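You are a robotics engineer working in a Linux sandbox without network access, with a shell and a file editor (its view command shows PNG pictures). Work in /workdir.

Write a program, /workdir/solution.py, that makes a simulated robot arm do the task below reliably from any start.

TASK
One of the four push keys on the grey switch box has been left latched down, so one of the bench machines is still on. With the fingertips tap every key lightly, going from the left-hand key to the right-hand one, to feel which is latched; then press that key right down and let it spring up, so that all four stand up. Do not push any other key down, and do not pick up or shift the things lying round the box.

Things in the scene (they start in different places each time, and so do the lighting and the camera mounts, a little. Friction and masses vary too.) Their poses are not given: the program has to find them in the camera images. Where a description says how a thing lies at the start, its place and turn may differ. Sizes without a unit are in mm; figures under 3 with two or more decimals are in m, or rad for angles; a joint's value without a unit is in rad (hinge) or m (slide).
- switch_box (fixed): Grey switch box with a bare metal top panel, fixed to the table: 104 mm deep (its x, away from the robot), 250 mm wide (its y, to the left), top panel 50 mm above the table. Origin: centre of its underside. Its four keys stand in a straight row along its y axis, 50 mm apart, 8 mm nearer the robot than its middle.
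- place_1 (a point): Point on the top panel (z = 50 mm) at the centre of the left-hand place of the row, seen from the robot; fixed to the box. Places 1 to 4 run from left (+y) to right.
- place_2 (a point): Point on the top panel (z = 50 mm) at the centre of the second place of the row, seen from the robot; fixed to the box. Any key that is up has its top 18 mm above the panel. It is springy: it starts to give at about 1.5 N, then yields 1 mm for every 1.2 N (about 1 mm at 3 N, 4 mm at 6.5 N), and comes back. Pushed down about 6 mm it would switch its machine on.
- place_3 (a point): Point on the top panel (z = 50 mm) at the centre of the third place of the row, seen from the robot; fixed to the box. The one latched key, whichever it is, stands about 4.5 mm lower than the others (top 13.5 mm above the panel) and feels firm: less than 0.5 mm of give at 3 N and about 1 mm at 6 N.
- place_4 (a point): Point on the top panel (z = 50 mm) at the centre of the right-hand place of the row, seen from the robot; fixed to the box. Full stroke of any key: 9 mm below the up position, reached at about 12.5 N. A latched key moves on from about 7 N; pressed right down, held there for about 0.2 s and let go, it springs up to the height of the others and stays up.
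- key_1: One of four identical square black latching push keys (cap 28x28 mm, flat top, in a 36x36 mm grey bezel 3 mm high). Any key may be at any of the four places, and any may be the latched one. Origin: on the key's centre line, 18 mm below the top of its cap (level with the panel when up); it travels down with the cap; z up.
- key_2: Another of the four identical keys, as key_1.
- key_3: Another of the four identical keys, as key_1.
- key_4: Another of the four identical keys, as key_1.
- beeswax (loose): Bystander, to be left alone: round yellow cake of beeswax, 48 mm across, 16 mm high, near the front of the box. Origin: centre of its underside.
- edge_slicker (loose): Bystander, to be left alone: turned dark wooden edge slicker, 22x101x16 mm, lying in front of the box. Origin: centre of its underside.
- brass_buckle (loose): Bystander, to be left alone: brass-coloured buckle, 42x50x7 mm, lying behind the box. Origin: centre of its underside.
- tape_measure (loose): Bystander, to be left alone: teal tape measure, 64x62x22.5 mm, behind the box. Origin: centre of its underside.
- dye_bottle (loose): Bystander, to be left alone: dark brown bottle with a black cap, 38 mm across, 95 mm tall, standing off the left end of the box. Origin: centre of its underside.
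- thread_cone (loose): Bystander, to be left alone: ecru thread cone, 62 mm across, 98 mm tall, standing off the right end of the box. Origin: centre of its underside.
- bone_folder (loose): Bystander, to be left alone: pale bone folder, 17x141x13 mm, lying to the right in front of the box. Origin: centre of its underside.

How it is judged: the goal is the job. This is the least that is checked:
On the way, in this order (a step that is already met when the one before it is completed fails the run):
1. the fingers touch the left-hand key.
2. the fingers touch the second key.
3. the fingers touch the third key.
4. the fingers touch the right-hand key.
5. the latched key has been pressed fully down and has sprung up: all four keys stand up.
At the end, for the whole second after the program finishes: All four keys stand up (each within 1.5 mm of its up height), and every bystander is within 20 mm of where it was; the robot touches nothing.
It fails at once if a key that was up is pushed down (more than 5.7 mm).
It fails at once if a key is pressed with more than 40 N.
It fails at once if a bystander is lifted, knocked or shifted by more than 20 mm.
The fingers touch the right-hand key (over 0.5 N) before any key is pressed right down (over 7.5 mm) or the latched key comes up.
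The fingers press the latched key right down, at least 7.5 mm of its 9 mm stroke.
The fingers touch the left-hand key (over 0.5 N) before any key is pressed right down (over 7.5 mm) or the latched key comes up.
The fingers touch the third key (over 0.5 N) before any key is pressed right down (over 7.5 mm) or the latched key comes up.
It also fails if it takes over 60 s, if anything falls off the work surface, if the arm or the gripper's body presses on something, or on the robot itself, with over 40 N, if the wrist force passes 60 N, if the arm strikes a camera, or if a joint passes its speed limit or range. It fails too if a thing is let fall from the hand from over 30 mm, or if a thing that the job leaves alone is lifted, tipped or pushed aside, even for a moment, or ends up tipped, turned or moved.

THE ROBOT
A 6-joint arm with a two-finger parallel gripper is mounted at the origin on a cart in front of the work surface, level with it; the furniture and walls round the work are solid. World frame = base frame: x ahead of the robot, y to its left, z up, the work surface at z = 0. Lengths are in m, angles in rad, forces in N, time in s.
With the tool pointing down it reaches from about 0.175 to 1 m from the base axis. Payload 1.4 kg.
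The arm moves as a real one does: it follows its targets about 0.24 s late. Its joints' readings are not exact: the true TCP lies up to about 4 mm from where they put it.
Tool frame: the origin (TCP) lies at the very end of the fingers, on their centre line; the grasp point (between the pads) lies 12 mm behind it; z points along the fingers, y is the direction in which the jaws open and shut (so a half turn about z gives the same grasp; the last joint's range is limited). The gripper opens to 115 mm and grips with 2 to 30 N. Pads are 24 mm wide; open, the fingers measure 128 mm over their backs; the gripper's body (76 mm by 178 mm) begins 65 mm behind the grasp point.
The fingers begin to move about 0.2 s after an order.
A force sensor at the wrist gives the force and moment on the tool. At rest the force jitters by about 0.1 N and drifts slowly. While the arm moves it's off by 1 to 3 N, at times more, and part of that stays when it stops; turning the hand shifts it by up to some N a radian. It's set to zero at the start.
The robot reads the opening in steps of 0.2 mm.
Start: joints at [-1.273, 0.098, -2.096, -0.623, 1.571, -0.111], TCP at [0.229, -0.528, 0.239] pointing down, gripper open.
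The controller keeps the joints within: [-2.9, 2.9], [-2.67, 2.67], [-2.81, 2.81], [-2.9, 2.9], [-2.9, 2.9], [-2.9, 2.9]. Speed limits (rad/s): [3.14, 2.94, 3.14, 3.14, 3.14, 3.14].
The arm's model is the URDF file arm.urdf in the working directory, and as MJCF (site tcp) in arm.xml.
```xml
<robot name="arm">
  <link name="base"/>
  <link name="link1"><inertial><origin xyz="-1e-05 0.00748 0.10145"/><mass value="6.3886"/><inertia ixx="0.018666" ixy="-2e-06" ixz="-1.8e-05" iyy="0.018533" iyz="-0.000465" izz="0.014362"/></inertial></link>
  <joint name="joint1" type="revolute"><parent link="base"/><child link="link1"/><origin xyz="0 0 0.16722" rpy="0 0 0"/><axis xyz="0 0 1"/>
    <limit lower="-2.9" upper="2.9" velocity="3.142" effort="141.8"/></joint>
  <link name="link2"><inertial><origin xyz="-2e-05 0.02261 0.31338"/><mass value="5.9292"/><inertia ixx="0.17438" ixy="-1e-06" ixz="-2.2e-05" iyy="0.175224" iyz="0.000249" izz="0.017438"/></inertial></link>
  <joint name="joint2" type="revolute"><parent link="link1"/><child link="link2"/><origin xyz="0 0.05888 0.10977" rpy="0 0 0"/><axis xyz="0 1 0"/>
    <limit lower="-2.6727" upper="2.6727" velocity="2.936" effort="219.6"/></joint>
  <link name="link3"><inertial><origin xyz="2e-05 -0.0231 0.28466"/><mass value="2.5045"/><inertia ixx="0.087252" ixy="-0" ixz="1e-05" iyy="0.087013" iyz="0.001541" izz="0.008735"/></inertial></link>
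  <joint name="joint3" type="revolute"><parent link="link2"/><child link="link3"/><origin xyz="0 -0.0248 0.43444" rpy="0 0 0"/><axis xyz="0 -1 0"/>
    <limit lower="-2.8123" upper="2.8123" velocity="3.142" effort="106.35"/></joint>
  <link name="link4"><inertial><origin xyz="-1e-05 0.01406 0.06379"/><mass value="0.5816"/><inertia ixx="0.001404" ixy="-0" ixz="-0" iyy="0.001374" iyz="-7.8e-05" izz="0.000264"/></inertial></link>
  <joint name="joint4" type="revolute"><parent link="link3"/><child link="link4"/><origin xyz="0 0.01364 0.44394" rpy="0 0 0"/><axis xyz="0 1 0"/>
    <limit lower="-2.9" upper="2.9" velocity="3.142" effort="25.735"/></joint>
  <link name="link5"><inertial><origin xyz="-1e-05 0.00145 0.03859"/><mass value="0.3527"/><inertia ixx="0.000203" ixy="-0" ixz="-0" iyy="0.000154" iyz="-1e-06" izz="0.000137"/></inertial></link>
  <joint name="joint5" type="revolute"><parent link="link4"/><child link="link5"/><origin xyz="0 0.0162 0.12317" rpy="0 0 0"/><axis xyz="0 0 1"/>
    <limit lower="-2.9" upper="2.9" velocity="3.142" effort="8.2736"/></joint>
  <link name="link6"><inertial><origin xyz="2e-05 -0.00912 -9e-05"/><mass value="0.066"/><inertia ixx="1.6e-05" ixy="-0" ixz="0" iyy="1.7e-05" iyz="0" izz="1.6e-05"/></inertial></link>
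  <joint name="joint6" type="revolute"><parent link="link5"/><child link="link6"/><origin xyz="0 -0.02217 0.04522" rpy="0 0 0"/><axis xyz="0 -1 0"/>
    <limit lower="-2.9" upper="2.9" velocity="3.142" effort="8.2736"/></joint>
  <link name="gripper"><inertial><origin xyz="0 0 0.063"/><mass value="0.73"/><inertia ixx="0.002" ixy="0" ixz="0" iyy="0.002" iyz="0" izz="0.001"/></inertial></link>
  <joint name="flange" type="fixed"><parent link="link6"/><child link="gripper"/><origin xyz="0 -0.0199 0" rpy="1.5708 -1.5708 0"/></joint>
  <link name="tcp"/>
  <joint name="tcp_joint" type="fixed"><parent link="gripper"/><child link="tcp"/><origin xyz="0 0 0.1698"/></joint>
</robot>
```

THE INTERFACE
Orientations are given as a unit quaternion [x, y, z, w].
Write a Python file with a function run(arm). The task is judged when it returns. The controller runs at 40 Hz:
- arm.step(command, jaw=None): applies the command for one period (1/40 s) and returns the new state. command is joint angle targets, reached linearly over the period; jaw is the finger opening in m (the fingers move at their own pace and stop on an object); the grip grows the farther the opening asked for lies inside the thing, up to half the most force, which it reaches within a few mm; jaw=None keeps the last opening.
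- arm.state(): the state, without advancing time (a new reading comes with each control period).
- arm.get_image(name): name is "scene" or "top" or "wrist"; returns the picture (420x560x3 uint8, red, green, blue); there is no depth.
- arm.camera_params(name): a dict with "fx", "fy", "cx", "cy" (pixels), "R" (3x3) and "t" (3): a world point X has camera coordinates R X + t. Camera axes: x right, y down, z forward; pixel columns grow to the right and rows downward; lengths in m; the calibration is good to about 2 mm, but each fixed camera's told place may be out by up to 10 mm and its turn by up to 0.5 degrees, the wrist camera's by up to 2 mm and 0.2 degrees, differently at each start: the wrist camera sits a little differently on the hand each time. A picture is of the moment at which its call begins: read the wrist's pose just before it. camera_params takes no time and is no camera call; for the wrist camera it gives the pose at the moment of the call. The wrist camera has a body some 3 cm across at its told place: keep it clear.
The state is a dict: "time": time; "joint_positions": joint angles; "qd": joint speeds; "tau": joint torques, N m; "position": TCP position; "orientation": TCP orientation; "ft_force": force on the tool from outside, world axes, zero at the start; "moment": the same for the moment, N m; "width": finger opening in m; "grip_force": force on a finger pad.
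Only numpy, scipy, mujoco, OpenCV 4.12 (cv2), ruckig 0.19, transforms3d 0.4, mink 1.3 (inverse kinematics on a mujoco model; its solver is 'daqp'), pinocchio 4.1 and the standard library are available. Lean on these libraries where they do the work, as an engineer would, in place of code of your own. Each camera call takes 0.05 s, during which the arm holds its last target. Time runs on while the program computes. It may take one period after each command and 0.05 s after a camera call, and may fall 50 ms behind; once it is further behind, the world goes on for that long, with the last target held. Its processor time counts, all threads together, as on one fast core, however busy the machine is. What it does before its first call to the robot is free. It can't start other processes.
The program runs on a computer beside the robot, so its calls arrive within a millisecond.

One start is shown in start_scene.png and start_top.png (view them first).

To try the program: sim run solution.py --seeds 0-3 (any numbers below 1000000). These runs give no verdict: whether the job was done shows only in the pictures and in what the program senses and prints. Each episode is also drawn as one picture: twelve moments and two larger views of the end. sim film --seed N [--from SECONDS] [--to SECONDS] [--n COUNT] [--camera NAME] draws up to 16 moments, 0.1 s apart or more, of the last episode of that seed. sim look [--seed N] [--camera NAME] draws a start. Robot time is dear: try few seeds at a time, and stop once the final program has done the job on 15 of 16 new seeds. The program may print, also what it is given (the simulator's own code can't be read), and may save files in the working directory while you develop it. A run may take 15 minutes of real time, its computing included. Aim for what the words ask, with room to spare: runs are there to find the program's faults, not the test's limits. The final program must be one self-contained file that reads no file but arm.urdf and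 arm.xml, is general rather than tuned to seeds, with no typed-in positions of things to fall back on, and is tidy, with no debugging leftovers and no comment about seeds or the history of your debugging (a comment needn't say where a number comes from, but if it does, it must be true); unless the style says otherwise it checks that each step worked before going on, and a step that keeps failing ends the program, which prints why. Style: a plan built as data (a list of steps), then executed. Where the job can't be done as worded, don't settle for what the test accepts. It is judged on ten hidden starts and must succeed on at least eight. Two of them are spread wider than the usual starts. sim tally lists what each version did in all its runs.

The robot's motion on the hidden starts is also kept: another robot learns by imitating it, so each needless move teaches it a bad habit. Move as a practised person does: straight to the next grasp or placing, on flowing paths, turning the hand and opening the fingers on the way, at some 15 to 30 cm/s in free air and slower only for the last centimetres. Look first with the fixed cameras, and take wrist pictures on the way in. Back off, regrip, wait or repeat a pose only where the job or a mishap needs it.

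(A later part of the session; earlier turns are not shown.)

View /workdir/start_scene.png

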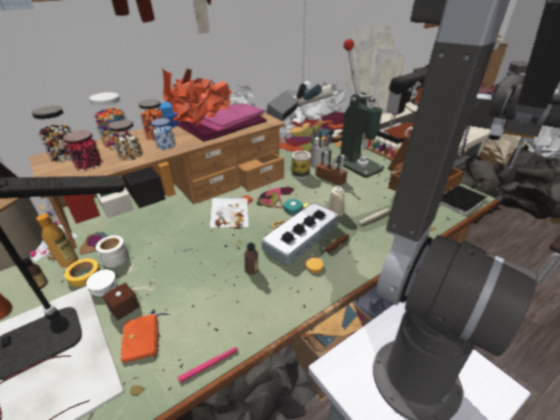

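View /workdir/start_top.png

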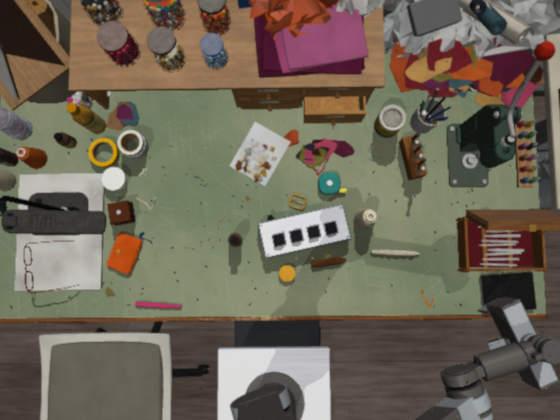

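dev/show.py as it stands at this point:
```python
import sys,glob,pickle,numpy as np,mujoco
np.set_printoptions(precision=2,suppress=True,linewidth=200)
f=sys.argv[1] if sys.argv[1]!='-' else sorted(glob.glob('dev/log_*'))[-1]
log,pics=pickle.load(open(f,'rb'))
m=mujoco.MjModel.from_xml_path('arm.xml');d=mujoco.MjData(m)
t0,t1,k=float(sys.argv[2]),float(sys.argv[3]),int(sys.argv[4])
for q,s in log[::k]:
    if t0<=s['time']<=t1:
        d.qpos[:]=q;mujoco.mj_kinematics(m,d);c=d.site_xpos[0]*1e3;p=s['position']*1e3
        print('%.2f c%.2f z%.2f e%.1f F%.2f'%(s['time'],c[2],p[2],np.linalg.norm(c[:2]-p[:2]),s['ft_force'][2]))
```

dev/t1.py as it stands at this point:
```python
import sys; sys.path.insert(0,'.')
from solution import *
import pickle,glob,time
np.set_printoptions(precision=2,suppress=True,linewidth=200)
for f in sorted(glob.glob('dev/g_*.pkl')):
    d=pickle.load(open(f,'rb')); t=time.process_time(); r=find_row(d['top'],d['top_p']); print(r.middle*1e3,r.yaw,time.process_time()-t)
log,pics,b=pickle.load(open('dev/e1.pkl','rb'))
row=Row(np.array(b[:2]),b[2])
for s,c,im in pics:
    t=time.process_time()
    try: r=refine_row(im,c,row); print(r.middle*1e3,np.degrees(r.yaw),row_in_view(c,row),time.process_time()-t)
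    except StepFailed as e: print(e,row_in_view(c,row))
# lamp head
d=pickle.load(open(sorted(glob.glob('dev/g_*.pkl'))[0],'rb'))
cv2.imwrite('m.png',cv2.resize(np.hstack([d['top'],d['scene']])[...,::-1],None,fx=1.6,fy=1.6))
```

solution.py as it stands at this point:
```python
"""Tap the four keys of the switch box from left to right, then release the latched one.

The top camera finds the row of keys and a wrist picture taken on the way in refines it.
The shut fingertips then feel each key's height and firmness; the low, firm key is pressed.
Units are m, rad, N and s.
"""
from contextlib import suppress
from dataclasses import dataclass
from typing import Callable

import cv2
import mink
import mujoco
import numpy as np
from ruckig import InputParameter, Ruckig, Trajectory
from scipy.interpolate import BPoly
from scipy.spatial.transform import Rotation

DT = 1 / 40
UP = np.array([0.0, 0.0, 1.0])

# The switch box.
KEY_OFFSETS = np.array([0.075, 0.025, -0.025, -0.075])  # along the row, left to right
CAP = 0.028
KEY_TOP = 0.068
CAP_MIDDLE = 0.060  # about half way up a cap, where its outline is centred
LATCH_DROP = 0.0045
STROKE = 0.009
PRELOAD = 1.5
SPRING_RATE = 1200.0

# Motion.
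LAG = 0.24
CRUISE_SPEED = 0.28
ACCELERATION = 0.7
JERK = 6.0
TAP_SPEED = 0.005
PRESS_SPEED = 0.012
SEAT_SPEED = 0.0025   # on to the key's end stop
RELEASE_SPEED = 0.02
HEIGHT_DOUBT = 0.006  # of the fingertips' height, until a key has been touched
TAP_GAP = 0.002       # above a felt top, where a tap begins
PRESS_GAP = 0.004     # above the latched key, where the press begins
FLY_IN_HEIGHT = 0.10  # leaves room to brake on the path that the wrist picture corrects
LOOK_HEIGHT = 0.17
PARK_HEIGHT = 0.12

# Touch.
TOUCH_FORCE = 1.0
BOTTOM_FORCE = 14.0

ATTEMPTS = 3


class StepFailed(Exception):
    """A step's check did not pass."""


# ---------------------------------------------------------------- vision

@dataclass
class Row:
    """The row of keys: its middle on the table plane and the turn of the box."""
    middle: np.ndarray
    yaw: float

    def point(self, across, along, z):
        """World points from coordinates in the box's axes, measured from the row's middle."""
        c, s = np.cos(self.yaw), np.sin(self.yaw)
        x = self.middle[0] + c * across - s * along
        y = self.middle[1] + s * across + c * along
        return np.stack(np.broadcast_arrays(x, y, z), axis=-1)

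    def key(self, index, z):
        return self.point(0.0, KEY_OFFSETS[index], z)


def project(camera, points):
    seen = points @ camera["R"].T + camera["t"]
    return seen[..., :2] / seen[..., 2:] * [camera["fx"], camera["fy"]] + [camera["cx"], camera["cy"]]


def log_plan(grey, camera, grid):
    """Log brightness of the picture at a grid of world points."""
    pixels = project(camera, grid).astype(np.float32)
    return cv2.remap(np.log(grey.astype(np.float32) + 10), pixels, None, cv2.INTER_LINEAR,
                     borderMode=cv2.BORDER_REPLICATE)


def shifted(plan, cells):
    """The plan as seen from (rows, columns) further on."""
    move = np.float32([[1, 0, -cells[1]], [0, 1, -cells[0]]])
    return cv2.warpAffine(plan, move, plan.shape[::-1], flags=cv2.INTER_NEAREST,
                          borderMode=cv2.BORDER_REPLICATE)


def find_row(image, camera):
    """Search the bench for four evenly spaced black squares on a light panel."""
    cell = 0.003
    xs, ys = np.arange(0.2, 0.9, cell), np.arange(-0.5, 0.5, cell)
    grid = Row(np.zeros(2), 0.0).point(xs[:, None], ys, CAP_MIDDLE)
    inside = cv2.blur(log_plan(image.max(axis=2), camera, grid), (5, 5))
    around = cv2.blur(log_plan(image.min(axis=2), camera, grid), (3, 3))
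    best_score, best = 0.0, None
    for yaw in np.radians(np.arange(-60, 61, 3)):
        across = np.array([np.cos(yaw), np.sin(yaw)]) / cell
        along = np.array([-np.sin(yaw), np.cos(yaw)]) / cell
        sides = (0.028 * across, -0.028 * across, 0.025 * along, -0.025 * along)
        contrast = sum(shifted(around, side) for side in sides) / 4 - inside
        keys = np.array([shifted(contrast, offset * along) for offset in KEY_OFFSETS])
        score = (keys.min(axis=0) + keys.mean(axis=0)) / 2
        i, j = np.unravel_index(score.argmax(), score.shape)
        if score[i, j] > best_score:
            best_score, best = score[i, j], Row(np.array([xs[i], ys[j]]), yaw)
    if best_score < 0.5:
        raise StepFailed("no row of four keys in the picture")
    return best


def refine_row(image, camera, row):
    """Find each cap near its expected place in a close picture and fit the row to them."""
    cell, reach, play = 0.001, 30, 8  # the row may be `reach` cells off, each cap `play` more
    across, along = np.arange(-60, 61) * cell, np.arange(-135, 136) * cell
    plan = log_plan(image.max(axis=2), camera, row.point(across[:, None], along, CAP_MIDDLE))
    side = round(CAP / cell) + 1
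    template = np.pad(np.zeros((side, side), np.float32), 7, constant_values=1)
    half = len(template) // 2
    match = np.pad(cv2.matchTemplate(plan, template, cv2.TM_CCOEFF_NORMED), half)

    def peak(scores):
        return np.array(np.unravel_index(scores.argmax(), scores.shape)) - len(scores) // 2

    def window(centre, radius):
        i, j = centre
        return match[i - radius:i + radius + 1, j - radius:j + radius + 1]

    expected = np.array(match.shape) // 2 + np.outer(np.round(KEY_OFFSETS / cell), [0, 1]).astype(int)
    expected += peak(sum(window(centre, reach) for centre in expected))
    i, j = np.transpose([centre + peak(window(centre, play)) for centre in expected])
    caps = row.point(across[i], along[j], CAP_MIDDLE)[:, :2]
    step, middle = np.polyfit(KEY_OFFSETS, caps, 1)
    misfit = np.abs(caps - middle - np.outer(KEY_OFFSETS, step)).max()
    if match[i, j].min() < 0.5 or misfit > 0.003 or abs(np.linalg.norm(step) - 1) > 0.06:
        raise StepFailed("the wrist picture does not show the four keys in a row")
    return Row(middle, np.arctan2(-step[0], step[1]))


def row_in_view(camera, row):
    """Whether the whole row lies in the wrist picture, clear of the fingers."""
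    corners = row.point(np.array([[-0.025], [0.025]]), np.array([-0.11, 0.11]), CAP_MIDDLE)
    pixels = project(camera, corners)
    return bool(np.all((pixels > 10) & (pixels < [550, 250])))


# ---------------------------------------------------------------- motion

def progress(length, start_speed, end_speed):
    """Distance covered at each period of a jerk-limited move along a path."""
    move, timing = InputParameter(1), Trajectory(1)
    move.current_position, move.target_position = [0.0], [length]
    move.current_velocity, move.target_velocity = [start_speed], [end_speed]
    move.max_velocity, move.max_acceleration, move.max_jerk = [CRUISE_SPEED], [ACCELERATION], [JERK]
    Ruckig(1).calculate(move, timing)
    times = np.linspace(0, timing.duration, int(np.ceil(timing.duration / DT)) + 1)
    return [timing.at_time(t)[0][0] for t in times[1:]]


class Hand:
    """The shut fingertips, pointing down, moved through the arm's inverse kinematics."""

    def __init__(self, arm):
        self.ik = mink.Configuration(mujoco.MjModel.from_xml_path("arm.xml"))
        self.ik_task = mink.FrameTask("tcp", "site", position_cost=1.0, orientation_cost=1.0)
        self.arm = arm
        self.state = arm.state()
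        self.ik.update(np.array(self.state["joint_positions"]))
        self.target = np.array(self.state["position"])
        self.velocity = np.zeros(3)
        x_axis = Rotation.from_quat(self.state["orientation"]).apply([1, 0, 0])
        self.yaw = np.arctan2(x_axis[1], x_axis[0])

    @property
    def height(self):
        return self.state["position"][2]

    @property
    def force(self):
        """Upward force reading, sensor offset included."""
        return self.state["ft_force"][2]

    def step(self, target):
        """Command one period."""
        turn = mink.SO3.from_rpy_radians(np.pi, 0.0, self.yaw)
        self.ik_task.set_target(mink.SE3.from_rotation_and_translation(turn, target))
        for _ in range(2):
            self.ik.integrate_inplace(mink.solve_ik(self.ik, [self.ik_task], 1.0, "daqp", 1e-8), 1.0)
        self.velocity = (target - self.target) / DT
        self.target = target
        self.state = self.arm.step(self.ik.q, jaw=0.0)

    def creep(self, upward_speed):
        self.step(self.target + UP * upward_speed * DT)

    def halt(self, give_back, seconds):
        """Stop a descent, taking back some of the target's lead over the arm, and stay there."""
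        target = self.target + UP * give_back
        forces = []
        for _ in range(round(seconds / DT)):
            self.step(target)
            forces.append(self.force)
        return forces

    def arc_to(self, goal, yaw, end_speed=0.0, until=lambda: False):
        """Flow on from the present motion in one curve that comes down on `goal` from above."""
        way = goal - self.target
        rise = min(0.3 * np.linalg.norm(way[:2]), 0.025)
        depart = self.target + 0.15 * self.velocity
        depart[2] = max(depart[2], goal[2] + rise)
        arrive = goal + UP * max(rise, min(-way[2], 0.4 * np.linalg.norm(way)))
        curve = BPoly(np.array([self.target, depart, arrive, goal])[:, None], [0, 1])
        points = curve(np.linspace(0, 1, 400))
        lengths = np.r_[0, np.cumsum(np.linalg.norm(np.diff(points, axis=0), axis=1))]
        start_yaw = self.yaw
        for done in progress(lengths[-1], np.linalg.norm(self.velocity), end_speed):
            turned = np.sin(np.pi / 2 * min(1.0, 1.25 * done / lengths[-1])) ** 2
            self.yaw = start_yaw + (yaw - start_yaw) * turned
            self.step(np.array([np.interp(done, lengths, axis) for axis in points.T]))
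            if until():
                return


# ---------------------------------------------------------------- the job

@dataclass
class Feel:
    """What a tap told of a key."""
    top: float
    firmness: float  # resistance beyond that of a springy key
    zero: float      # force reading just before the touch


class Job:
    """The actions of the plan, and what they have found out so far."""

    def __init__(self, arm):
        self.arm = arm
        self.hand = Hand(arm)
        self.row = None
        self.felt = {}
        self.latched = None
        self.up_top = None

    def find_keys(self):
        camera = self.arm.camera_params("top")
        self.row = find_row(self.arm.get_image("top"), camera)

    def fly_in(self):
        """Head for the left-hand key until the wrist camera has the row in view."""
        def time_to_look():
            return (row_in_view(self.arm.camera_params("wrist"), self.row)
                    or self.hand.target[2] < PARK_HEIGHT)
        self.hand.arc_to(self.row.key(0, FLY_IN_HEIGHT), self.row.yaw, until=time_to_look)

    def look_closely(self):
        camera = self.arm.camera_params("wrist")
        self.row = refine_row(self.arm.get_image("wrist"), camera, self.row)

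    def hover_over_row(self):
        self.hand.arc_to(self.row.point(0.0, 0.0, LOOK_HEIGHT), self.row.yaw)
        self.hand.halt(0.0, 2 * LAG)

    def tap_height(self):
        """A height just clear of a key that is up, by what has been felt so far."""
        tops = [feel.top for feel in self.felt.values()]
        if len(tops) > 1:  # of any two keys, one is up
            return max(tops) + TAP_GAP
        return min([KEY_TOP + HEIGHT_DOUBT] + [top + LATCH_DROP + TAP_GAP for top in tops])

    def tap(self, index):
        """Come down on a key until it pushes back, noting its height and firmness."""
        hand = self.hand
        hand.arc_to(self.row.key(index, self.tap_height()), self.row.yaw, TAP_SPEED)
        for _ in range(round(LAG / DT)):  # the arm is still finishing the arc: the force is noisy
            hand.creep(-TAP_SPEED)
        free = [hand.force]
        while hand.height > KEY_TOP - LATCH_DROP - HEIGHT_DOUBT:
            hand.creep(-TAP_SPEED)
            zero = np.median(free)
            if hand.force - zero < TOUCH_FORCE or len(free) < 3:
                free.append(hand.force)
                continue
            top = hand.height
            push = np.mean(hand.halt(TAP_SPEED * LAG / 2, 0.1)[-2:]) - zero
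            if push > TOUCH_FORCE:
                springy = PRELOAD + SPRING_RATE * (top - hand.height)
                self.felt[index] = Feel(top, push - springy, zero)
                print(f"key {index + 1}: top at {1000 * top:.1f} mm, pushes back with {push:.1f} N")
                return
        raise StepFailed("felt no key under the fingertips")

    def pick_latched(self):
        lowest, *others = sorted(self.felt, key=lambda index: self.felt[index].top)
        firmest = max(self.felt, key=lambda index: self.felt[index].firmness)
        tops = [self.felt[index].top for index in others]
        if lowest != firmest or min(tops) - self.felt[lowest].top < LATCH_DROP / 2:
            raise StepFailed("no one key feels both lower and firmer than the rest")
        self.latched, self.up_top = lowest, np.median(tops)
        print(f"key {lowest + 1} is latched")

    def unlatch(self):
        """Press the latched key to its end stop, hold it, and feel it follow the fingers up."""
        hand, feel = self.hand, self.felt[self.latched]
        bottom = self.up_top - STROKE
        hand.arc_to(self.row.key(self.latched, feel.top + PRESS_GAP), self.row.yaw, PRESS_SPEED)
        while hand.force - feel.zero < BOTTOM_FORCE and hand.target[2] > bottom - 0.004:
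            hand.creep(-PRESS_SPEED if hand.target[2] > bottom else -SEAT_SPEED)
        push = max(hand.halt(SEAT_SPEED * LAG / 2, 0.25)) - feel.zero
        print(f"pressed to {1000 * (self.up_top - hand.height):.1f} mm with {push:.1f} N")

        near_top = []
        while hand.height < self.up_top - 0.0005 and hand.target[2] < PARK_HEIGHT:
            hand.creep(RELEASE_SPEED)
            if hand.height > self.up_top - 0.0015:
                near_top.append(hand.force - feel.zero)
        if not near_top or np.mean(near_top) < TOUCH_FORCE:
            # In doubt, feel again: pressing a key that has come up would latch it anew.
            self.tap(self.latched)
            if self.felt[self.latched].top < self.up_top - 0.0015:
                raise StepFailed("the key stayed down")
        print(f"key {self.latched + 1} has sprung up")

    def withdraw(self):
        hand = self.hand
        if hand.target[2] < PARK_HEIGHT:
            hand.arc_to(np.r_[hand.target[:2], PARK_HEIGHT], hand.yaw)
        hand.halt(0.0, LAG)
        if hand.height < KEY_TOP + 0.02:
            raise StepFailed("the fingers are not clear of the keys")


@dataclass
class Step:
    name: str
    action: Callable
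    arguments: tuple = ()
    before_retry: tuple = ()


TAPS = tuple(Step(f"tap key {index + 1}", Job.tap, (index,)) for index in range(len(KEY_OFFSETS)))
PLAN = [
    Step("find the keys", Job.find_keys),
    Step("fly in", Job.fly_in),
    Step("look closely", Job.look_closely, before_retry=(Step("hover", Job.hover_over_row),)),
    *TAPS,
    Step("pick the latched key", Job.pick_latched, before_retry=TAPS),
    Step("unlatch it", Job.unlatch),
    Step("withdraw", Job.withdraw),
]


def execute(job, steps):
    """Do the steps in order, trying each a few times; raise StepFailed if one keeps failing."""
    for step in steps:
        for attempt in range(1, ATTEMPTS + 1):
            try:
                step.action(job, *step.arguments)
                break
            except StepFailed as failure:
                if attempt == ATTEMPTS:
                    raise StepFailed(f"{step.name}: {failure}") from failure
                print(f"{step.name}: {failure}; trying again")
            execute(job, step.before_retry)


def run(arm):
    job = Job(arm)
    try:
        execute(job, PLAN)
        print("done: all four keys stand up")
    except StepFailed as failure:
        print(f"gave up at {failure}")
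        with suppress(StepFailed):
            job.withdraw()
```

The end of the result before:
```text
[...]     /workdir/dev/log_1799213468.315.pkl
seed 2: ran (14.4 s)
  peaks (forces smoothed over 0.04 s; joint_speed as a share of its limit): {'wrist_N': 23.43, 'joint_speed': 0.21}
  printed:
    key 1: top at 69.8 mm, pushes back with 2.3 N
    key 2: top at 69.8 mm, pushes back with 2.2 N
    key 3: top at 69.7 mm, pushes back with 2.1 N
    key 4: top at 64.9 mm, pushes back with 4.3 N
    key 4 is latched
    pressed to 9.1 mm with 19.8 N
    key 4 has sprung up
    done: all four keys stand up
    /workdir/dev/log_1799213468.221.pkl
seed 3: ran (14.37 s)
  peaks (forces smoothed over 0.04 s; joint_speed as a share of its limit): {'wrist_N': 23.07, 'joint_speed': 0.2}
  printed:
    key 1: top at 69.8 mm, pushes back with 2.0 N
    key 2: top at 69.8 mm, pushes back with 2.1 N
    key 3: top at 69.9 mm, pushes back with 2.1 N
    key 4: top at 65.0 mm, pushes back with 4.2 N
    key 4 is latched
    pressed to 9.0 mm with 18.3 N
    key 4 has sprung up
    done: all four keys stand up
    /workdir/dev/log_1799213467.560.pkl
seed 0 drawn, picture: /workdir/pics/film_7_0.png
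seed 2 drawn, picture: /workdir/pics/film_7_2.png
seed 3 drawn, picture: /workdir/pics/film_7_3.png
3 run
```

```bash
cd /workdir; cat > dev/an.py <<'E'
import sys; sys.path.insert(0,'.')
from solution import *
import glob,pickle
np.set_printoptions(precision=0,suppress=True,linewidth=200)
tiles=[]
for f in sorted(glob.glob('dev/log_*'))[-int(sys.argv[1]):]:
    log,pics=pickle.load(open(f,'rb'))
    r0=find_row(pics[0][3],pics[0][2]); r=refine_row(pics[-1][3],pics[-1][2],r0)
    im=pics[-1][3][...,::-1].copy()
    for k in range(4):
        c=r.point(np.array([-.014,.014,.014,-.014]),KEY_OFFSETS[k]+np.array([-.014,-.014,.014,.014]),.069)
        cv2.polylines(im,[np.int32(project(pics[-1][2],c)*16)],True,(0,255,0),1,cv2.LINE_AA,4)
    tiles.append(im[:300])
    P=np.array([s['position'] for _,s in log]);T=np.array([s['time'] for _,s in log]);F=np.array([s['ft_force'][2] for _,s in log])
    v=np.linalg.norm(np.diff(P,axis=0),axis=1)/np.diff(T)
    low=(P[:,2]<.076)&(np.r_[0,v]<.008)
    tap=T<T[F.argmax()]-1.6
    print(f[-11:],'pics',len(pics),r.middle*1e3,'yaw %.0f'%np.degrees(r.yaw),'corr',(r.middle-r0.middle)*1e3,'%.1f'%np.degrees(r.yaw-r0.yaw),'at',(pics[-1][1]['position']-r.key(0,.07))*1e3,'vmax %.2f'%v.max(),'tapF %.1f'%F[tap&low].max(),'minF %.1f'%F[low].min())
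while len(tiles)%3: tiles.append(tiles[0]*0)
cv2.imwrite('m.png',np.vstack([np.hstack(tiles[i:i+3]) for i in range(0,len(tiles),3)]))
E
python3 dev/an.py 3; python3 dev/show.py dev/log_1799213468.221.pkl 2.0 30 2 | paste - - - -
```

View /workdir/m.png

View /workdir/pics/film_7_0.png

```text
467.560.pkl pics 2 [ 518. -162.] yaw 3 corr [3. 8.] -3.0 at [ -99. -152.  137.] vmax 0.28 tapF 2.9 minF -0.6
468.221.pkl pics 2 [ 483. -149.] yaw -14 corr [-5. -3.] 1.2 at [ -82. -142.  135.] vmax 0.28 tapF 2.7 minF -0.4
468.315.pkl pics 2 [ 475. -187.] yaw -16 corr [-4.  1.] 1.5 at [ -91. -149.  140.] vmax 0.28 tapF 5.0 minF -0.3
2.02 c174.88 z194.26 e49.6 F-0.16	2.08 c167.80 z190.88 e50.7 F-0.68	2.12 c159.87 z187.12 e51.0 F-0.06	2.17 c151.06 z182.66 e50.4 F0.19
2.23 c141.34 z177.29 e48.9 F-0.28	2.27 c130.75 z170.93 e46.5 F0.35	2.33 c119.77 z163.60 e42.9 F-0.18	2.38 c109.19 z155.33 e37.9 F0.36
2.42 c99.66 z146.23 e31.8 F0.79	2.48 c91.48 z136.50 e25.5 F-0.12	2.52 c84.83 z126.51 e19.5 F0.54	2.58 c79.82 z116.68 e14.3 F0.95
2.62 c76.49 z107.45 e10.1 F-0.16	2.67 c74.77 z99.21 e6.9 F-0.79	2.73 c74.14 z92.26 e4.7 F-1.03	2.77 c73.88 z86.73 e3.3 F-1.03
2.83 c73.63 z82.65 e2.6 F-0.95	2.88 c73.37 z79.95 e2.0 F-0.58	2.92 c73.13 z78.34 e1.3 F-0.45	2.98 c72.88 z77.41 e0.7 F-0.10
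3.02 c72.63 z76.78 e0.3 F-0.12	3.08 c72.37 z76.21 e0.4 F0.01	3.12 c72.13 z75.62 e0.5 F0.00	3.17 c71.88 z74.98 e0.5 F0.17
3.23 c71.63 z74.34 e0.4 F0.12	3.27 c71.38 z73.73 e0.3 F-0.06	3.33 c71.13 z73.18 e0.3 F0.34	3.38 c70.88 z72.68 e0.2 F0.44
3.42 c70.63 z72.25 e0.1 F0.20	3.48 c70.38 z71.86 e0.1 F0.20	3.52 c70.13 z71.51 e0.1 F0.20	3.58 c69.88 z71.21 e0.1 F0.36
3.62 c69.63 z70.93 e0.1 F0.31	3.67 c69.37 z70.65 e0.1 F0.38	3.73 c69.12 z70.38 e0.1 F0.41	3.77 c68.88 z70.10 e0.1 F0.36
3.83 c68.63 z69.84 e0.1 F0.47	3.88 c69.10 z69.63 e0.1 F2.21	3.92 c69.10 z69.41 e0.1 F2.53	3.98 c69.11 z69.27 e0.1 F2.53
4.03 c69.50 z69.22 e0.1 F2.45	4.08 c70.96 z69.22 e0.2 F2.52	4.12 c73.89 z69.22 e1.1 F2.55	4.17 c77.67 z69.34 e4.0 F2.11
4.22 c81.16 z69.97 e9.3 F0.29	4.28 c83.57 z71.17 e15.9 F0.03	4.33 c84.64 z73.55 e22.2 F-0.44	4.38 c84.40 z76.68 e26.9 F0.05
4.42 c82.95 z79.72 e29.2 F-0.05	4.47 c80.55 z82.04 e28.6 F0.91	4.53 c77.70 z83.26 e25.1 F1.05	4.58 c75.44 z83.16 e19.8 F0.34
4.62 c74.37 z82.19 e14.3 F0.60	4.67 c74.00 z80.69 e9.9 F0.82	4.72 c73.75 z78.75 e6.7 F0.29	4.78 c73.50 z76.82 e4.5 F-0.43
4.83 c73.25 z75.31 e3.1 F-0.30	4.88 c73.00 z74.34 e2.2 F0.05	4.92 c72.75 z73.82 e1.6 F-0.07	4.97 c72.50 z73.58 e1.2 F-0.21
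5.03 c72.25 z73.44 e0.9 F-0.11	5.08 c72.00 z73.31 e0.8 F-0.05	5.12 c71.75 z73.15 e0.6 F-0.04	5.17 c71.50 z72.92 e0.5 F-0.03
5.22 c71.25 z72.65 e0.4 F0.01	5.28 c71.00 z72.34 e0.3 F0.20	5.33 c70.75 z72.02 e0.3 F0.10	5.38 c70.50 z71.72 e0.2 F0.11
5.42 c70.25 z71.44 e0.2 F0.26	5.47 c70.00 z71.17 e0.1 F0.17	5.53 c69.75 z70.91 e0.1 F0.18	5.58 c69.50 z70.66 e0.1 F0.29
5.62 c69.25 z70.40 e0.0 F0.27	5.67 c69.00 z70.15 e0.0 F0.17	5.72 c68.75 z69.91 e0.0 F0.41	5.78 c69.22 z69.70 e0.1 F2.20
5.83 c69.23 z69.49 e0.1 F2.32	5.88 c69.24 z69.36 e0.1 F2.45	5.92 c69.62 z69.31 e0.1 F2.52	5.97 c71.04 z69.31 e0.2 F2.45
6.03 c73.83 z69.31 e1.3 F2.49	6.08 c77.20 z69.42 e4.5 F2.24	6.12 c80.12 z69.91 e9.8 F0.20	6.17 c82.02 z70.95 e16.1 F0.00
6.22 c82.73 z72.97 e21.9 F-0.15	6.28 c82.27 z75.49 e26.4 F-0.21	6.33 c80.71 z77.90 e28.5 F-0.04	6.38 c78.26 z79.81 e27.8 F-0.01
6.42 c75.43 z80.87 e24.3 F0.08	6.47 c73.20 z80.94 e19.1 F0.74	6.53 c72.15 z80.06 e13.8 F-0.19	6.58 c71.79 z78.49 e9.5 F-0.52
6.62 c71.54 z76.44 e6.4 F-0.04	6.67 c71.29 z74.44 e4.4 F-0.58	6.72 c71.04 z72.92 e3.1 F-0.49	6.78 c70.79 z71.98 e2.3 F-0.26
6.83 c70.54 z71.51 e1.7 F0.20	6.88 c70.29 z71.33 e1.3 F0.49	6.92 c70.04 z71.24 e1.0 F0.37	6.97 c69.79 z71.14 e0.7 F0.13
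7.03 c69.54 z70.97 e0.6 F0.17	7.08 c69.29 z70.72 e0.5 F0.08	7.12 c69.04 z70.44 e0.4 F0.23	7.17 c68.79 z70.13 e0.3 F0.21
7.22 c68.54 z69.83 e0.2 F0.26	7.28 c69.02 z69.59 e0.2 F2.34	7.33 c69.02 z69.35 e0.2 F2.26	7.38 c69.03 z69.20 e0.2 F2.41
7.42 c69.41 z69.14 e0.2 F2.42	7.47 c70.83 z69.13 e0.4 F2.51	7.53 c73.64 z69.13 e1.5 F2.57	7.58 c77.05 z69.23 e4.6 F2.16
7.62 c80.02 z69.78 e9.9 F1.16	7.67 c81.96 z70.89 e16.0 F-0.27	7.72 c82.71 z72.91 e21.9 F-1.06	7.78 c82.27 z75.55 e26.2 F-0.51
7.83 c80.71 z78.16 e28.3 F0.74	7.88 c78.27 z80.19 e27.6 F0.50	7.92 c75.44 z81.24 e24.1 F0.69	7.97 c73.21 z81.41 e18.9 F0.91
8.03 c72.15 z80.37 e13.6 F0.65	8.07 c71.79 z78.60 e9.4 F1.01	8.12 c71.54 z76.45 e6.4 F0.84	8.18 c71.29 z74.39 e4.4 F-0.03
8.22 c71.04 z72.84 e3.1 F-0.10	8.28 c70.79 z71.91 e2.4 F-0.09	8.32 c70.54 z71.48 e1.8 F-0.12	8.38 c70.29 z71.32 e1.3 F-0.08
8.43 c70.04 z71.26 e1.0 F0.11	8.47 c69.79 z71.17 e0.7 F0.17	8.53 c69.54 z71.00 e0.6 F0.01	8.57 c69.29 z70.75 e0.5 F-0.24
8.62 c69.04 z70.45 e0.4 F-0.04	8.68 c68.79 z70.13 e0.3 F0.15	8.72 c68.54 z69.82 e0.2 F-0.29	8.78 c68.29 z69.52 e0.2 F-0.05
8.82 c68.04 z69.23 e0.1 F-0.01	8.88 c67.79 z68.96 e0.1 F-0.01	8.93 c67.54 z68.69 e0.1 F-0.04	8.97 c67.29 z68.44 e0.0 F0.04
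9.03 c67.04 z68.18 e0.0 F0.00	9.07 c66.79 z67.93 e0.0 F0.12	9.12 c66.54 z67.68 e0.0 F0.03	9.18 c66.29 z67.42 e0.0 F-0.07
9.22 c66.04 z67.17 e0.0 F-0.30	9.28 c65.79 z66.92 e0.0 F-0.13	9.32 c65.54 z66.67 e0.0 F0.02	9.38 c65.29 z66.42 e0.0 F0.18
9.43 c65.04 z66.17 e0.0 F0.23	9.47 c64.79 z65.92 e0.0 F0.14	9.53 c64.54 z65.67 e0.0 F0.04	9.57 c64.29 z65.42 e0.0 F0.12
9.62 c64.04 z65.17 e0.0 F0.40	9.68 c63.79 z64.94 e0.0 F1.63	9.72 c64.39 z64.74 e0.0 F3.42	9.78 c64.39 z64.60 e0.0 F4.55
9.82 c64.49 z64.54 e0.0 F4.88	9.88 c65.16 z64.54 e0.0 F4.81	9.93 c66.44 z64.54 e0.0 F4.86	9.97 c67.78 z64.54 e0.0 F4.81
10.03 c68.65 z64.65 e0.0 F3.54	10.07 c68.64 z65.00 e0.1 F0.15	10.12 c68.04 z65.55 e0.3 F-0.10	10.18 c67.44 z66.40 e0.2 F0.07
10.22 c66.84 z67.17 e0.1 F0.10	10.28 c66.24 z67.56 e0.2 F-0.13	10.32 c65.64 z67.57 e0.2 F-0.37	10.38 c65.04 z67.56 e0.2 F-0.02
10.43 c64.44 z67.37 e0.2 F-0.08	10.47 c63.84 z67.04 e0.3 F-0.26	10.53 c63.24 z66.46 e0.3 F-0.18	10.57 c62.64 z65.73 e0.2 F-0.24
10.62 c62.04 z64.96 e0.2 F0.28	10.68 c61.44 z64.38 e0.2 F6.36	10.72 c60.84 z63.84 e0.2 F7.61	10.78 c60.47 z63.34 e0.2 F9.55
10.82 c60.35 z62.83 e0.2 F10.09	10.88 c60.22 z62.35 e0.2 F10.66	10.93 c60.10 z61.93 e0.2 F11.18	10.97 c59.97 z61.59 e0.2 F11.55
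11.03 c59.85 z61.32 e0.2 F11.87	11.07 c59.72 z61.11 e0.2 F12.09	11.12 c59.60 z60.94 e0.3 F12.33	11.18 c59.47 z60.78 e0.3 F12.40
11.22 c59.35 z60.69 e0.3 F16.39	11.28 c59.65 z60.67 e0.3 F19.76	11.32 c59.65 z60.68 e0.3 F19.41	11.38 c59.65 z60.68 e0.3 F18.98
11.43 c59.65 z60.68 e0.3 F18.94	11.47 c59.65 z60.68 e0.3 F18.98	11.53 c60.65 z60.68 e0.3 F18.88	11.57 c61.65 z60.68 e0.3 F18.92
11.62 c62.65 z60.68 e0.3 F18.79	11.68 c63.65 z60.71 e0.3 F13.94	11.72 c64.65 z60.97 e0.2 F12.15	11.78 c65.65 z61.50 e0.2 F11.36
11.82 c66.65 z62.23 e0.2 F10.42	11.88 c67.65 z63.08 e0.2 F9.31	11.93 c68.65 z63.98 e0.2 F8.29	11.97 c69.65 z64.89 e0.2 F7.24
12.03 c70.65 z65.81 e0.2 F5.72	12.07 c71.65 z66.73 e0.1 F4.53	12.12 c72.65 z67.65 e0.1 F3.08	12.18 c73.65 z68.59 e0.1 F2.10
12.22 c74.65 z69.58 e0.1 F1.20	12.28 c75.73 z70.45 e0.1 F-0.16	12.32 c77.49 z71.43 e0.3 F-0.16	12.38 c80.60 z72.58 e0.2 F-0.13
12.43 c85.33 z73.82 e0.3 F-0.08	12.47 c91.37 z75.37 e0.5 F-0.22	12.53 c98.07 z77.56 e0.8 F-0.67	12.57 c104.73 z80.78 e1.0 F-0.95
12.62 c110.69 z85.16 e0.9 F0.01	12.68 c115.27 z90.58 e0.6 F0.16	12.72 c118.22 z96.60 e0.1 F0.53	12.78 c119.62 z102.60 e0.5 F0.23
12.82 c119.99 z108.01 e0.9 F0.70	12.88 c120.00 z112.36 e1.2 F0.75	12.93 c120.00 z115.40 e1.3 F0.32	12.97 c120.00 z117.17 e1.1 F0.11
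13.03 c120.00 z117.99 e0.7 F0.23	13.07 c120.00 z118.24 e0.3 F-0.01
```

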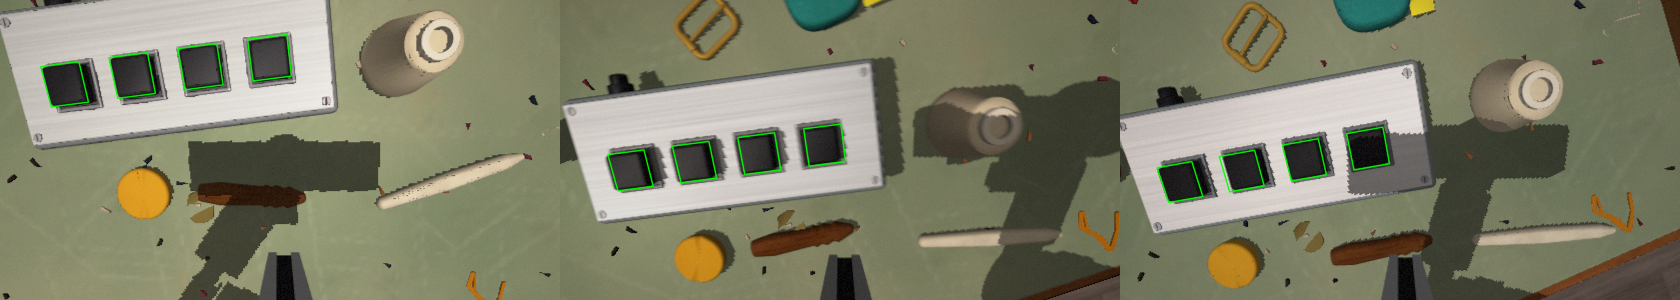

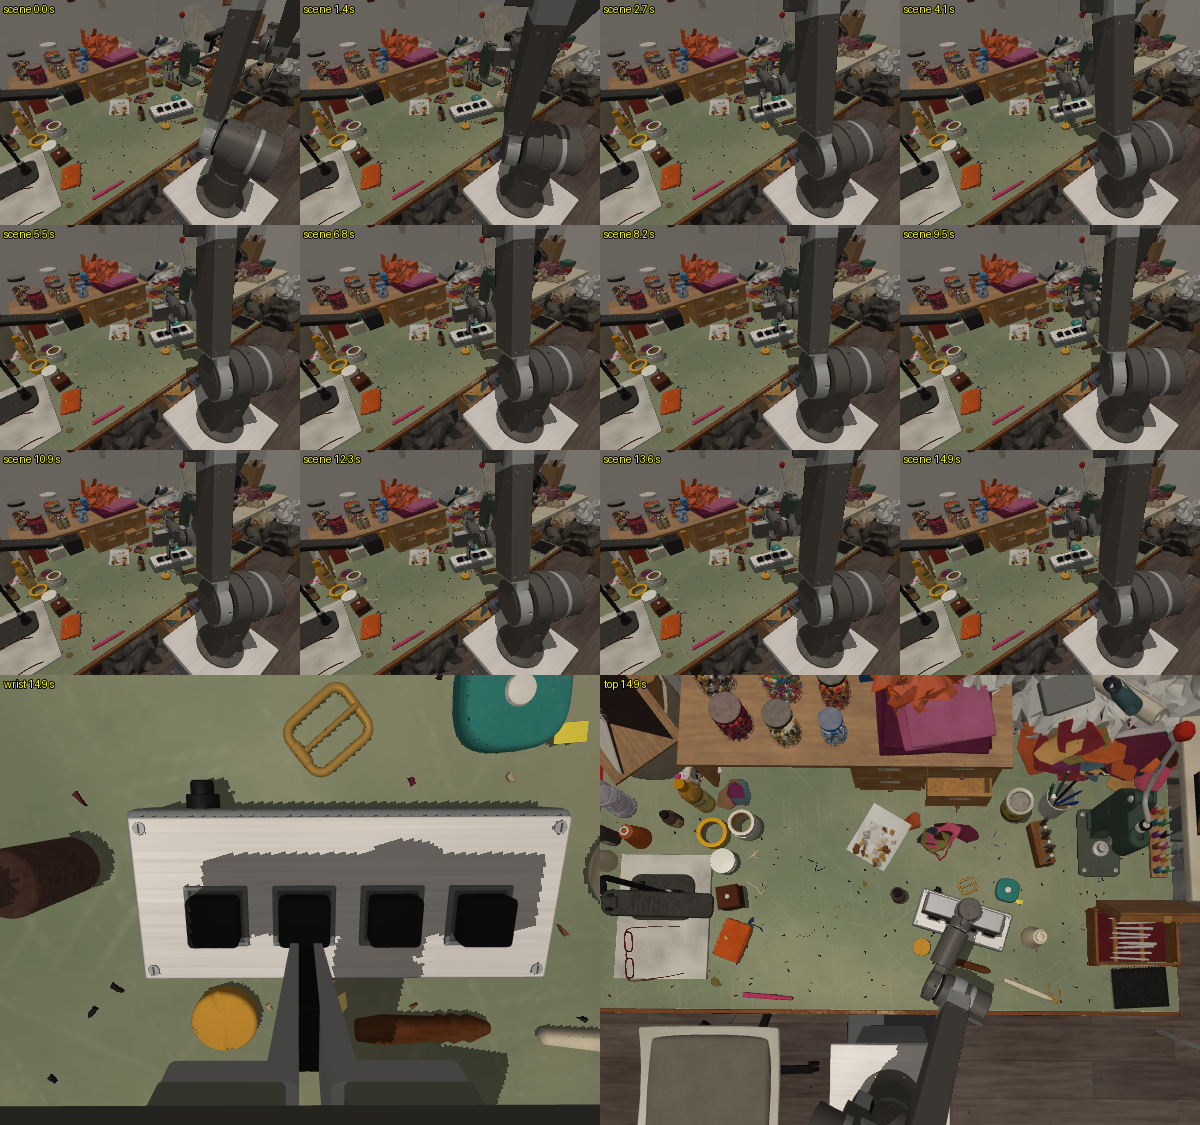

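```bash
cd /workdir; python3 - <<'E'
h=open('solution.py').read()
def rep(a,b):
    global h
    assert h.count(a)==1,a
    h=h.replace(a,b)
rep("            if hand.height > self.up_top - 0.0015:\n                near_top","            if hand.height > self.up_top - 0.003:  # above the latched height\n                near_top")
rep("np.mean(near_top) < TOUCH_FORCE","np.mean(near_top) < PRELOAD")
open('solution.py','w').write(h)
E
time (for s in $(seq 500 539); do sim look --seed $s --camera top; done > dev/looks.txt)
python3 - <<'E'
import sys; sys.path.insert(0,'.')
import pickle,glob,cv2,numpy as np
src=open('solution.py').read().replace("    return best\n","    return best,best_score\n")
ns={'__name__':'solution'}; import solution; exec(src,ns)
cam=pickle.load(open(sorted(glob.glob('dev/g_*.pkl'))[0],'rb'))['top_p']
tiles=[];R=[]
for l in open('dev/looks.txt'):
    im=cv2.imread(l.split()[-1]); r,sc=ns['find_row'](im[...,::-1],cam)
    u,v=np.int32(ns['project'](cam,r.point(0,0,.06)))
    blank=im.copy(); cv2.circle(blank,(int(u),int(v)),40,(120,160,140),-1)
    try: sc2=ns['find_row'](blank[...,::-1],cam)[1]
    except Exception: sc2=0
    R.append([*r.middle,np.degrees(r.yaw),sc,sc2])
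    t=cv2.resize(im[v-40:v+40,u-65:u+65],None,fx=1.6,fy=1.6); cv2.putText(t,'%.2f'%sc,(2,14),0,.5,(0,0,255),2); tiles.append(t)
R=np.array(R);print(R.min(0),R.max(0))
cv2.imwrite('m.png',np.vstack([np.hstack(tiles[i:i+8]) for i in range(0,40,8)]))
E
```

View /workdir/m.png

```text
[  0.404       -0.182      -15.           0.89151025   0.        ] [ 0.587       0.172      15.          1.61584055  0.        ]

real	2m1.434s
user	0m1.053s
sys	0m0.293s
```

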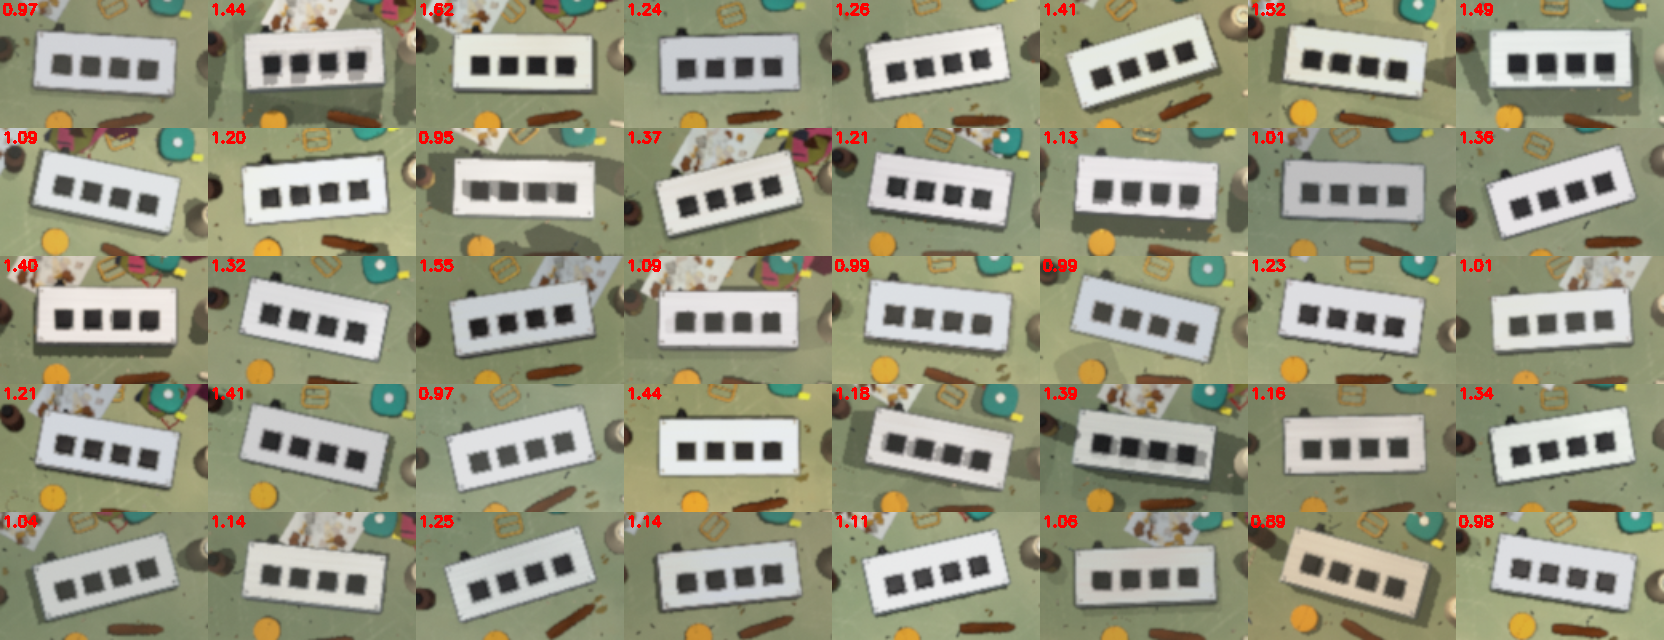

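```bash
cd /workdir; python3 - <<'E'
import sys; sys.path[:0]=['.','dev']
import solution as S, numpy as np, mock, pickle,glob,cv2
cam=pickle.load(open(sorted(glob.glob('dev/g_*.pkl'))[0],'rb'))['top_p']
r=[(round(float(np.linalg.norm(S.find_row(cv2.imread(l.split()[-1])[...,::-1],cam).middle)),3),500+i) for i,l in enumerate(open('dev/looks.txt'))]
print(sorted(r)[:4],sorted(r)[-3:])
for x,y,w,nf in [(.34,0,.5,0),(.34,.1,-.5,0),(.36,.2,.4,0),(.5,0,0,1),(.5,0,0,9)]:
    row=S.Row(np.array([x,y]),w);a=mock.Arm(row,2,.002);n=[nf]
    def ref(*_):
        n[0]-=1
        if n[0]>=0: raise S.StepFailed('bad picture')
        return row
    S.find_row=lambda *_:row;S.refine_row=ref;S.run(a);L=np.array(a.log)
    print('>>',x,y,'T%.1f'%a.t,abs(L[:,4:]).max(0).round(2),a.maxd.round(1),'acc%.1f'%np.linalg.norm(np.diff(a.cmd,2,axis=0)*1600,axis=1).max())
E
```

```text
[(0.405, 527), (0.408, 534), (0.422, 503), (0.426, 509)] [(0.584, 523), (0.587, 524), (0.595, 508)]
key 1: top at 69.9 mm, pushes back with 1.9 N
key 2: top at 70.0 mm, pushes back with 1.8 N
key 3: top at 65.3 mm, pushes back with 2.7 N
key 4: top at 70.0 mm, pushes back with 2.0 N
key 3 is latched
pressed to 9.0 mm with 17.8 N
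key 3 has sprung up
done: all four keys stand up
>> 0.34 0 T13.9 [1.27 0.66 2.81 1.35 1.57 0.95] [0.7 0.6 9.  0.6] acc1.9
key 1: top at 69.9 mm, pushes back with 2.1 N
key 2: top at 69.9 mm, pushes back with 2.3 N
key 3: top at 65.4 mm, pushes back with 2.6 N
key 4: top at 70.0 mm, pushes back with 1.9 N
key 3 is latched
pressed to 8.9 mm with 18.4 N
key 3 has sprung up
done: all four keys stand up
>> 0.34 0.1 T14.3 [1.27 0.53 2.81 1.36 1.57 0.76] [0.7 0.7 9.  0.6] acc3.1
key 1: top at 69.9 mm, pushes back with 2.0 N
key 2: top at 70.0 mm, pushes back with 1.9 N
key 3: top at 65.3 mm, pushes back with 2.9 N
key 4: top at 70.0 mm, pushes back with 2.1 N
key 3 is latched
pressed to 9.0 mm with 17.9 N
key 3 has sprung up
done: all four keys stand up
>> 0.36 0.2 T14.6 [1.27 0.72 2.71 1.28 1.57 0.51] [0.7 0.6 9.  0.6] acc1.2
look closely: bad picture; trying again
key 1: top at 70.0 mm, pushes back with 1.9 N
key 2: top at 70.0 mm, pushes back with 1.9 N
key 3: top at 65.3 mm, pushes back with 2.7 N
key 4: top at 70.0 mm, pushes back with 2.0 N
key 3 is latched
pressed to 9.0 mm with 18.1 N
key 3 has sprung up
done: all four keys stand up
>> 0.5 0 T15.5 [1.27 0.37 2.46 1.18 1.57 0.32] [0.6 0.6 9.  0.6] acc4.3
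look closely: bad picture; trying again
look closely: bad picture; trying again
gave up at look closely: bad picture
>> 0.5 0 T4.4 [1.27 0.23 2.46 0.83 1.57 0.32] [0. 0. 0. 0.] acc4.3
```

```bash
cd /workdir; python3 - <<'E'
h=open('solution.py').read()
def rep(a,b):
    global h
    assert h.count(a)==1,a
    h=h.replace(a,b)
rep('''        self.ik_task = mink.FrameTask("tcp", "site", position_cost=1.0, orientation_cost=1.0)
''','''        # Close to the base the elbow runs out of range: the hand then tilts rather than misses.
        self.ik_task = mink.FrameTask("tcp", "site", position_cost=1.0, orientation_cost=0.05)
        self.ik_limits = [mink.ConfigurationLimit(self.ik.model, min_distance_from_limits=0.04)]
''')
rep('''            self.ik.integrate_inplace(mink.solve_ik(self.ik, [self.ik_task], 1.0, "daqp", 1e-8), 1.0)
''','''            rates = mink.solve_ik(self.ik, [self.ik_task], DT, "daqp", damping=1e-8, limits=self.ik_limits)
            self.ik.integrate_inplace(rates, DT)
''')
open('solution.py','w').write(h)
E
python3 - <<'E' | grep -v '^key\|^pressed'
import sys; sys.path[:0]=['.','dev']
import solution as S, numpy as np, mock
for x,y,w,nf in [(.34,0,.5,0),(.34,.1,-.5,0),(.5,0,0,0)]:
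    row=S.Row(np.array([x,y]),w);a=mock.Arm(row,2,.002)
    S.find_row=lambda *_:row;S.refine_row=lambda *_:row;S.run(a);L=np.array(a.log)
    print('>>',x,y,'T%.1f'%a.t,abs(L[:,4:]).max(0).round(2),a.maxd.round(1),'acc%.1f'%np.linalg.norm(np.diff(a.cmd,2,axis=0)*1600,axis=1).max())
E
cat solution.py dev/wrap.py > dev/w.py; sim run dev/w.py --seeds 510,527,534,538 ; python3 dev/an.py 4
```

View /workdir/m.png

```text
done: all four keys stand up
>> 0.34 0 T13.9 [1.27 0.66 2.77 1.35 1.57 0.95] [0.5 0.6 9.  0.6] acc1.2
done: all four keys stand up
>> 0.34 0.1 T14.3 [1.27 0.53 2.77 1.36 1.57 0.76] [0.7 0.7 9.  0.6] acc1.2
done: all four keys stand up
>> 0.5 0 T14.1 [1.27 0.37 2.46 1.18 1.57 0.32] [0.6 0.7 9.  0.6] acc1.2
seed 510: ran (15.37 s)
  peaks (forces smoothed over 0.04 s; joint_speed as a share of its limit): {'wrist_N': 21.3, 'joint_speed': 0.23}
  printed:
    key 1: top at 69.8 mm, pushes back with 2.0 N
    key 2: top at 69.8 mm, pushes back with 1.8 N
    key 3: top at 64.9 mm, pushes back with 4.6 N
    key 4: top at 69.8 mm, pushes back with 2.3 N
    key 3 is latched
    pressed to 9.1 mm with 18.0 N
    key 3 has sprung up
    done: all four keys stand up
    /workdir/dev/log_1799213700.931.pkl
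seed 527: ran (15.15 s)
  peaks (forces smoothed over 0.04 s; joint_speed as a share of its limit): {'wrist_N': 22.7, 'joint_speed': 0.25}
  printed:
    key 1: top at 69.6 mm, pushes back with 1.9 N
    key 2: top at 69.7 mm, pushes back with 2.1 N
    key 3: top at 64.7 mm, pushes back with 4.8 N
    key 4: top at 69.7 mm, pushes back with 2.4 N
    key 3 is latched
    pressed to 9.1 mm with 19.9 N
    key 3 has sprung up
    done: all four keys stand up
    /workdir/dev/log_1799213699.469.pkl
seed 534: ran (15.42 s)
  peaks (forces smoothed over 0.04 s; joint_speed as a share of its limit): {'wrist_N': 22.03, 'joint_speed': 0.28}
  printed:
    key 1: top at 69.6 mm, pushes back with 2.0 N
    key 2: top at 64.7 mm, pushes back with 5.0 N
    key 3: top at 69.6 mm, pushes back with 2.1 N
    key 4: top at 69.7 mm, pushes back with 2.0 N
    key 2 is latched
    pressed to 9.1 mm with 19.7 N
    key 2 has sprung up
    done: all four keys stand up
    /workdir/dev/log_1799213700.946.pkl
seed 538: ran (15.4 s)
  peaks (forces smoothed over 0.04 s; joint_speed as a share of its limit): {'wrist_N': 22.61, 'joint_speed': 0.21}
  printed:
    key 1: top at 70.0 mm, pushes back with 2.0 N
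    key 2: top at 69.9 mm, pushes back with 1.6 N
    key 3: top at 69.8 mm, pushes back with 1.9 N
    key 4: top at 64.9 mm, pushes back with 4.5 N
    key 4 is latched
    pressed to 9.2 mm with 19.0 N
    key 4 has sprung up
    done: all four keys stand up
    /workdir/dev/log_1799213701.162.pkl
seed 510 drawn, picture: /workdir/pics/film_11_510.png
seed 527 drawn, picture: /workdir/pics/film_11_527.png
seed 534 drawn, picture: /workdir/pics/film_11_534.png
seed 538 drawn, picture: /workdir/pics/film_11_538.png
4 run
699.469.pkl pics 2 [438. -27.] yaw 1 corr [-6.  5.] 1.1 at [ -51. -163.  130.] vmax 0.28 tapF 5.7 minF -0.3
700.931.pkl pics 2 [542. -24.] yaw -3 corr [ 21. -10.] 0.2 at [ -97. -142.  127.] vmax 0.28 tapF 5.3 minF -0.3
700.946.pkl pics 2 [448. -20.] yaw 16 corr [14.  3.] 1.2 at [ -65. -168.  131.] vmax 0.28 tapF 5.9 minF -0.3
701.162.pkl pics 2 [525. 162.] yaw -17 corr [ 1. 11.] 1.5 at [ -63. -161.  119.] vmax 0.28 tapF 2.2 minF -0.3
```

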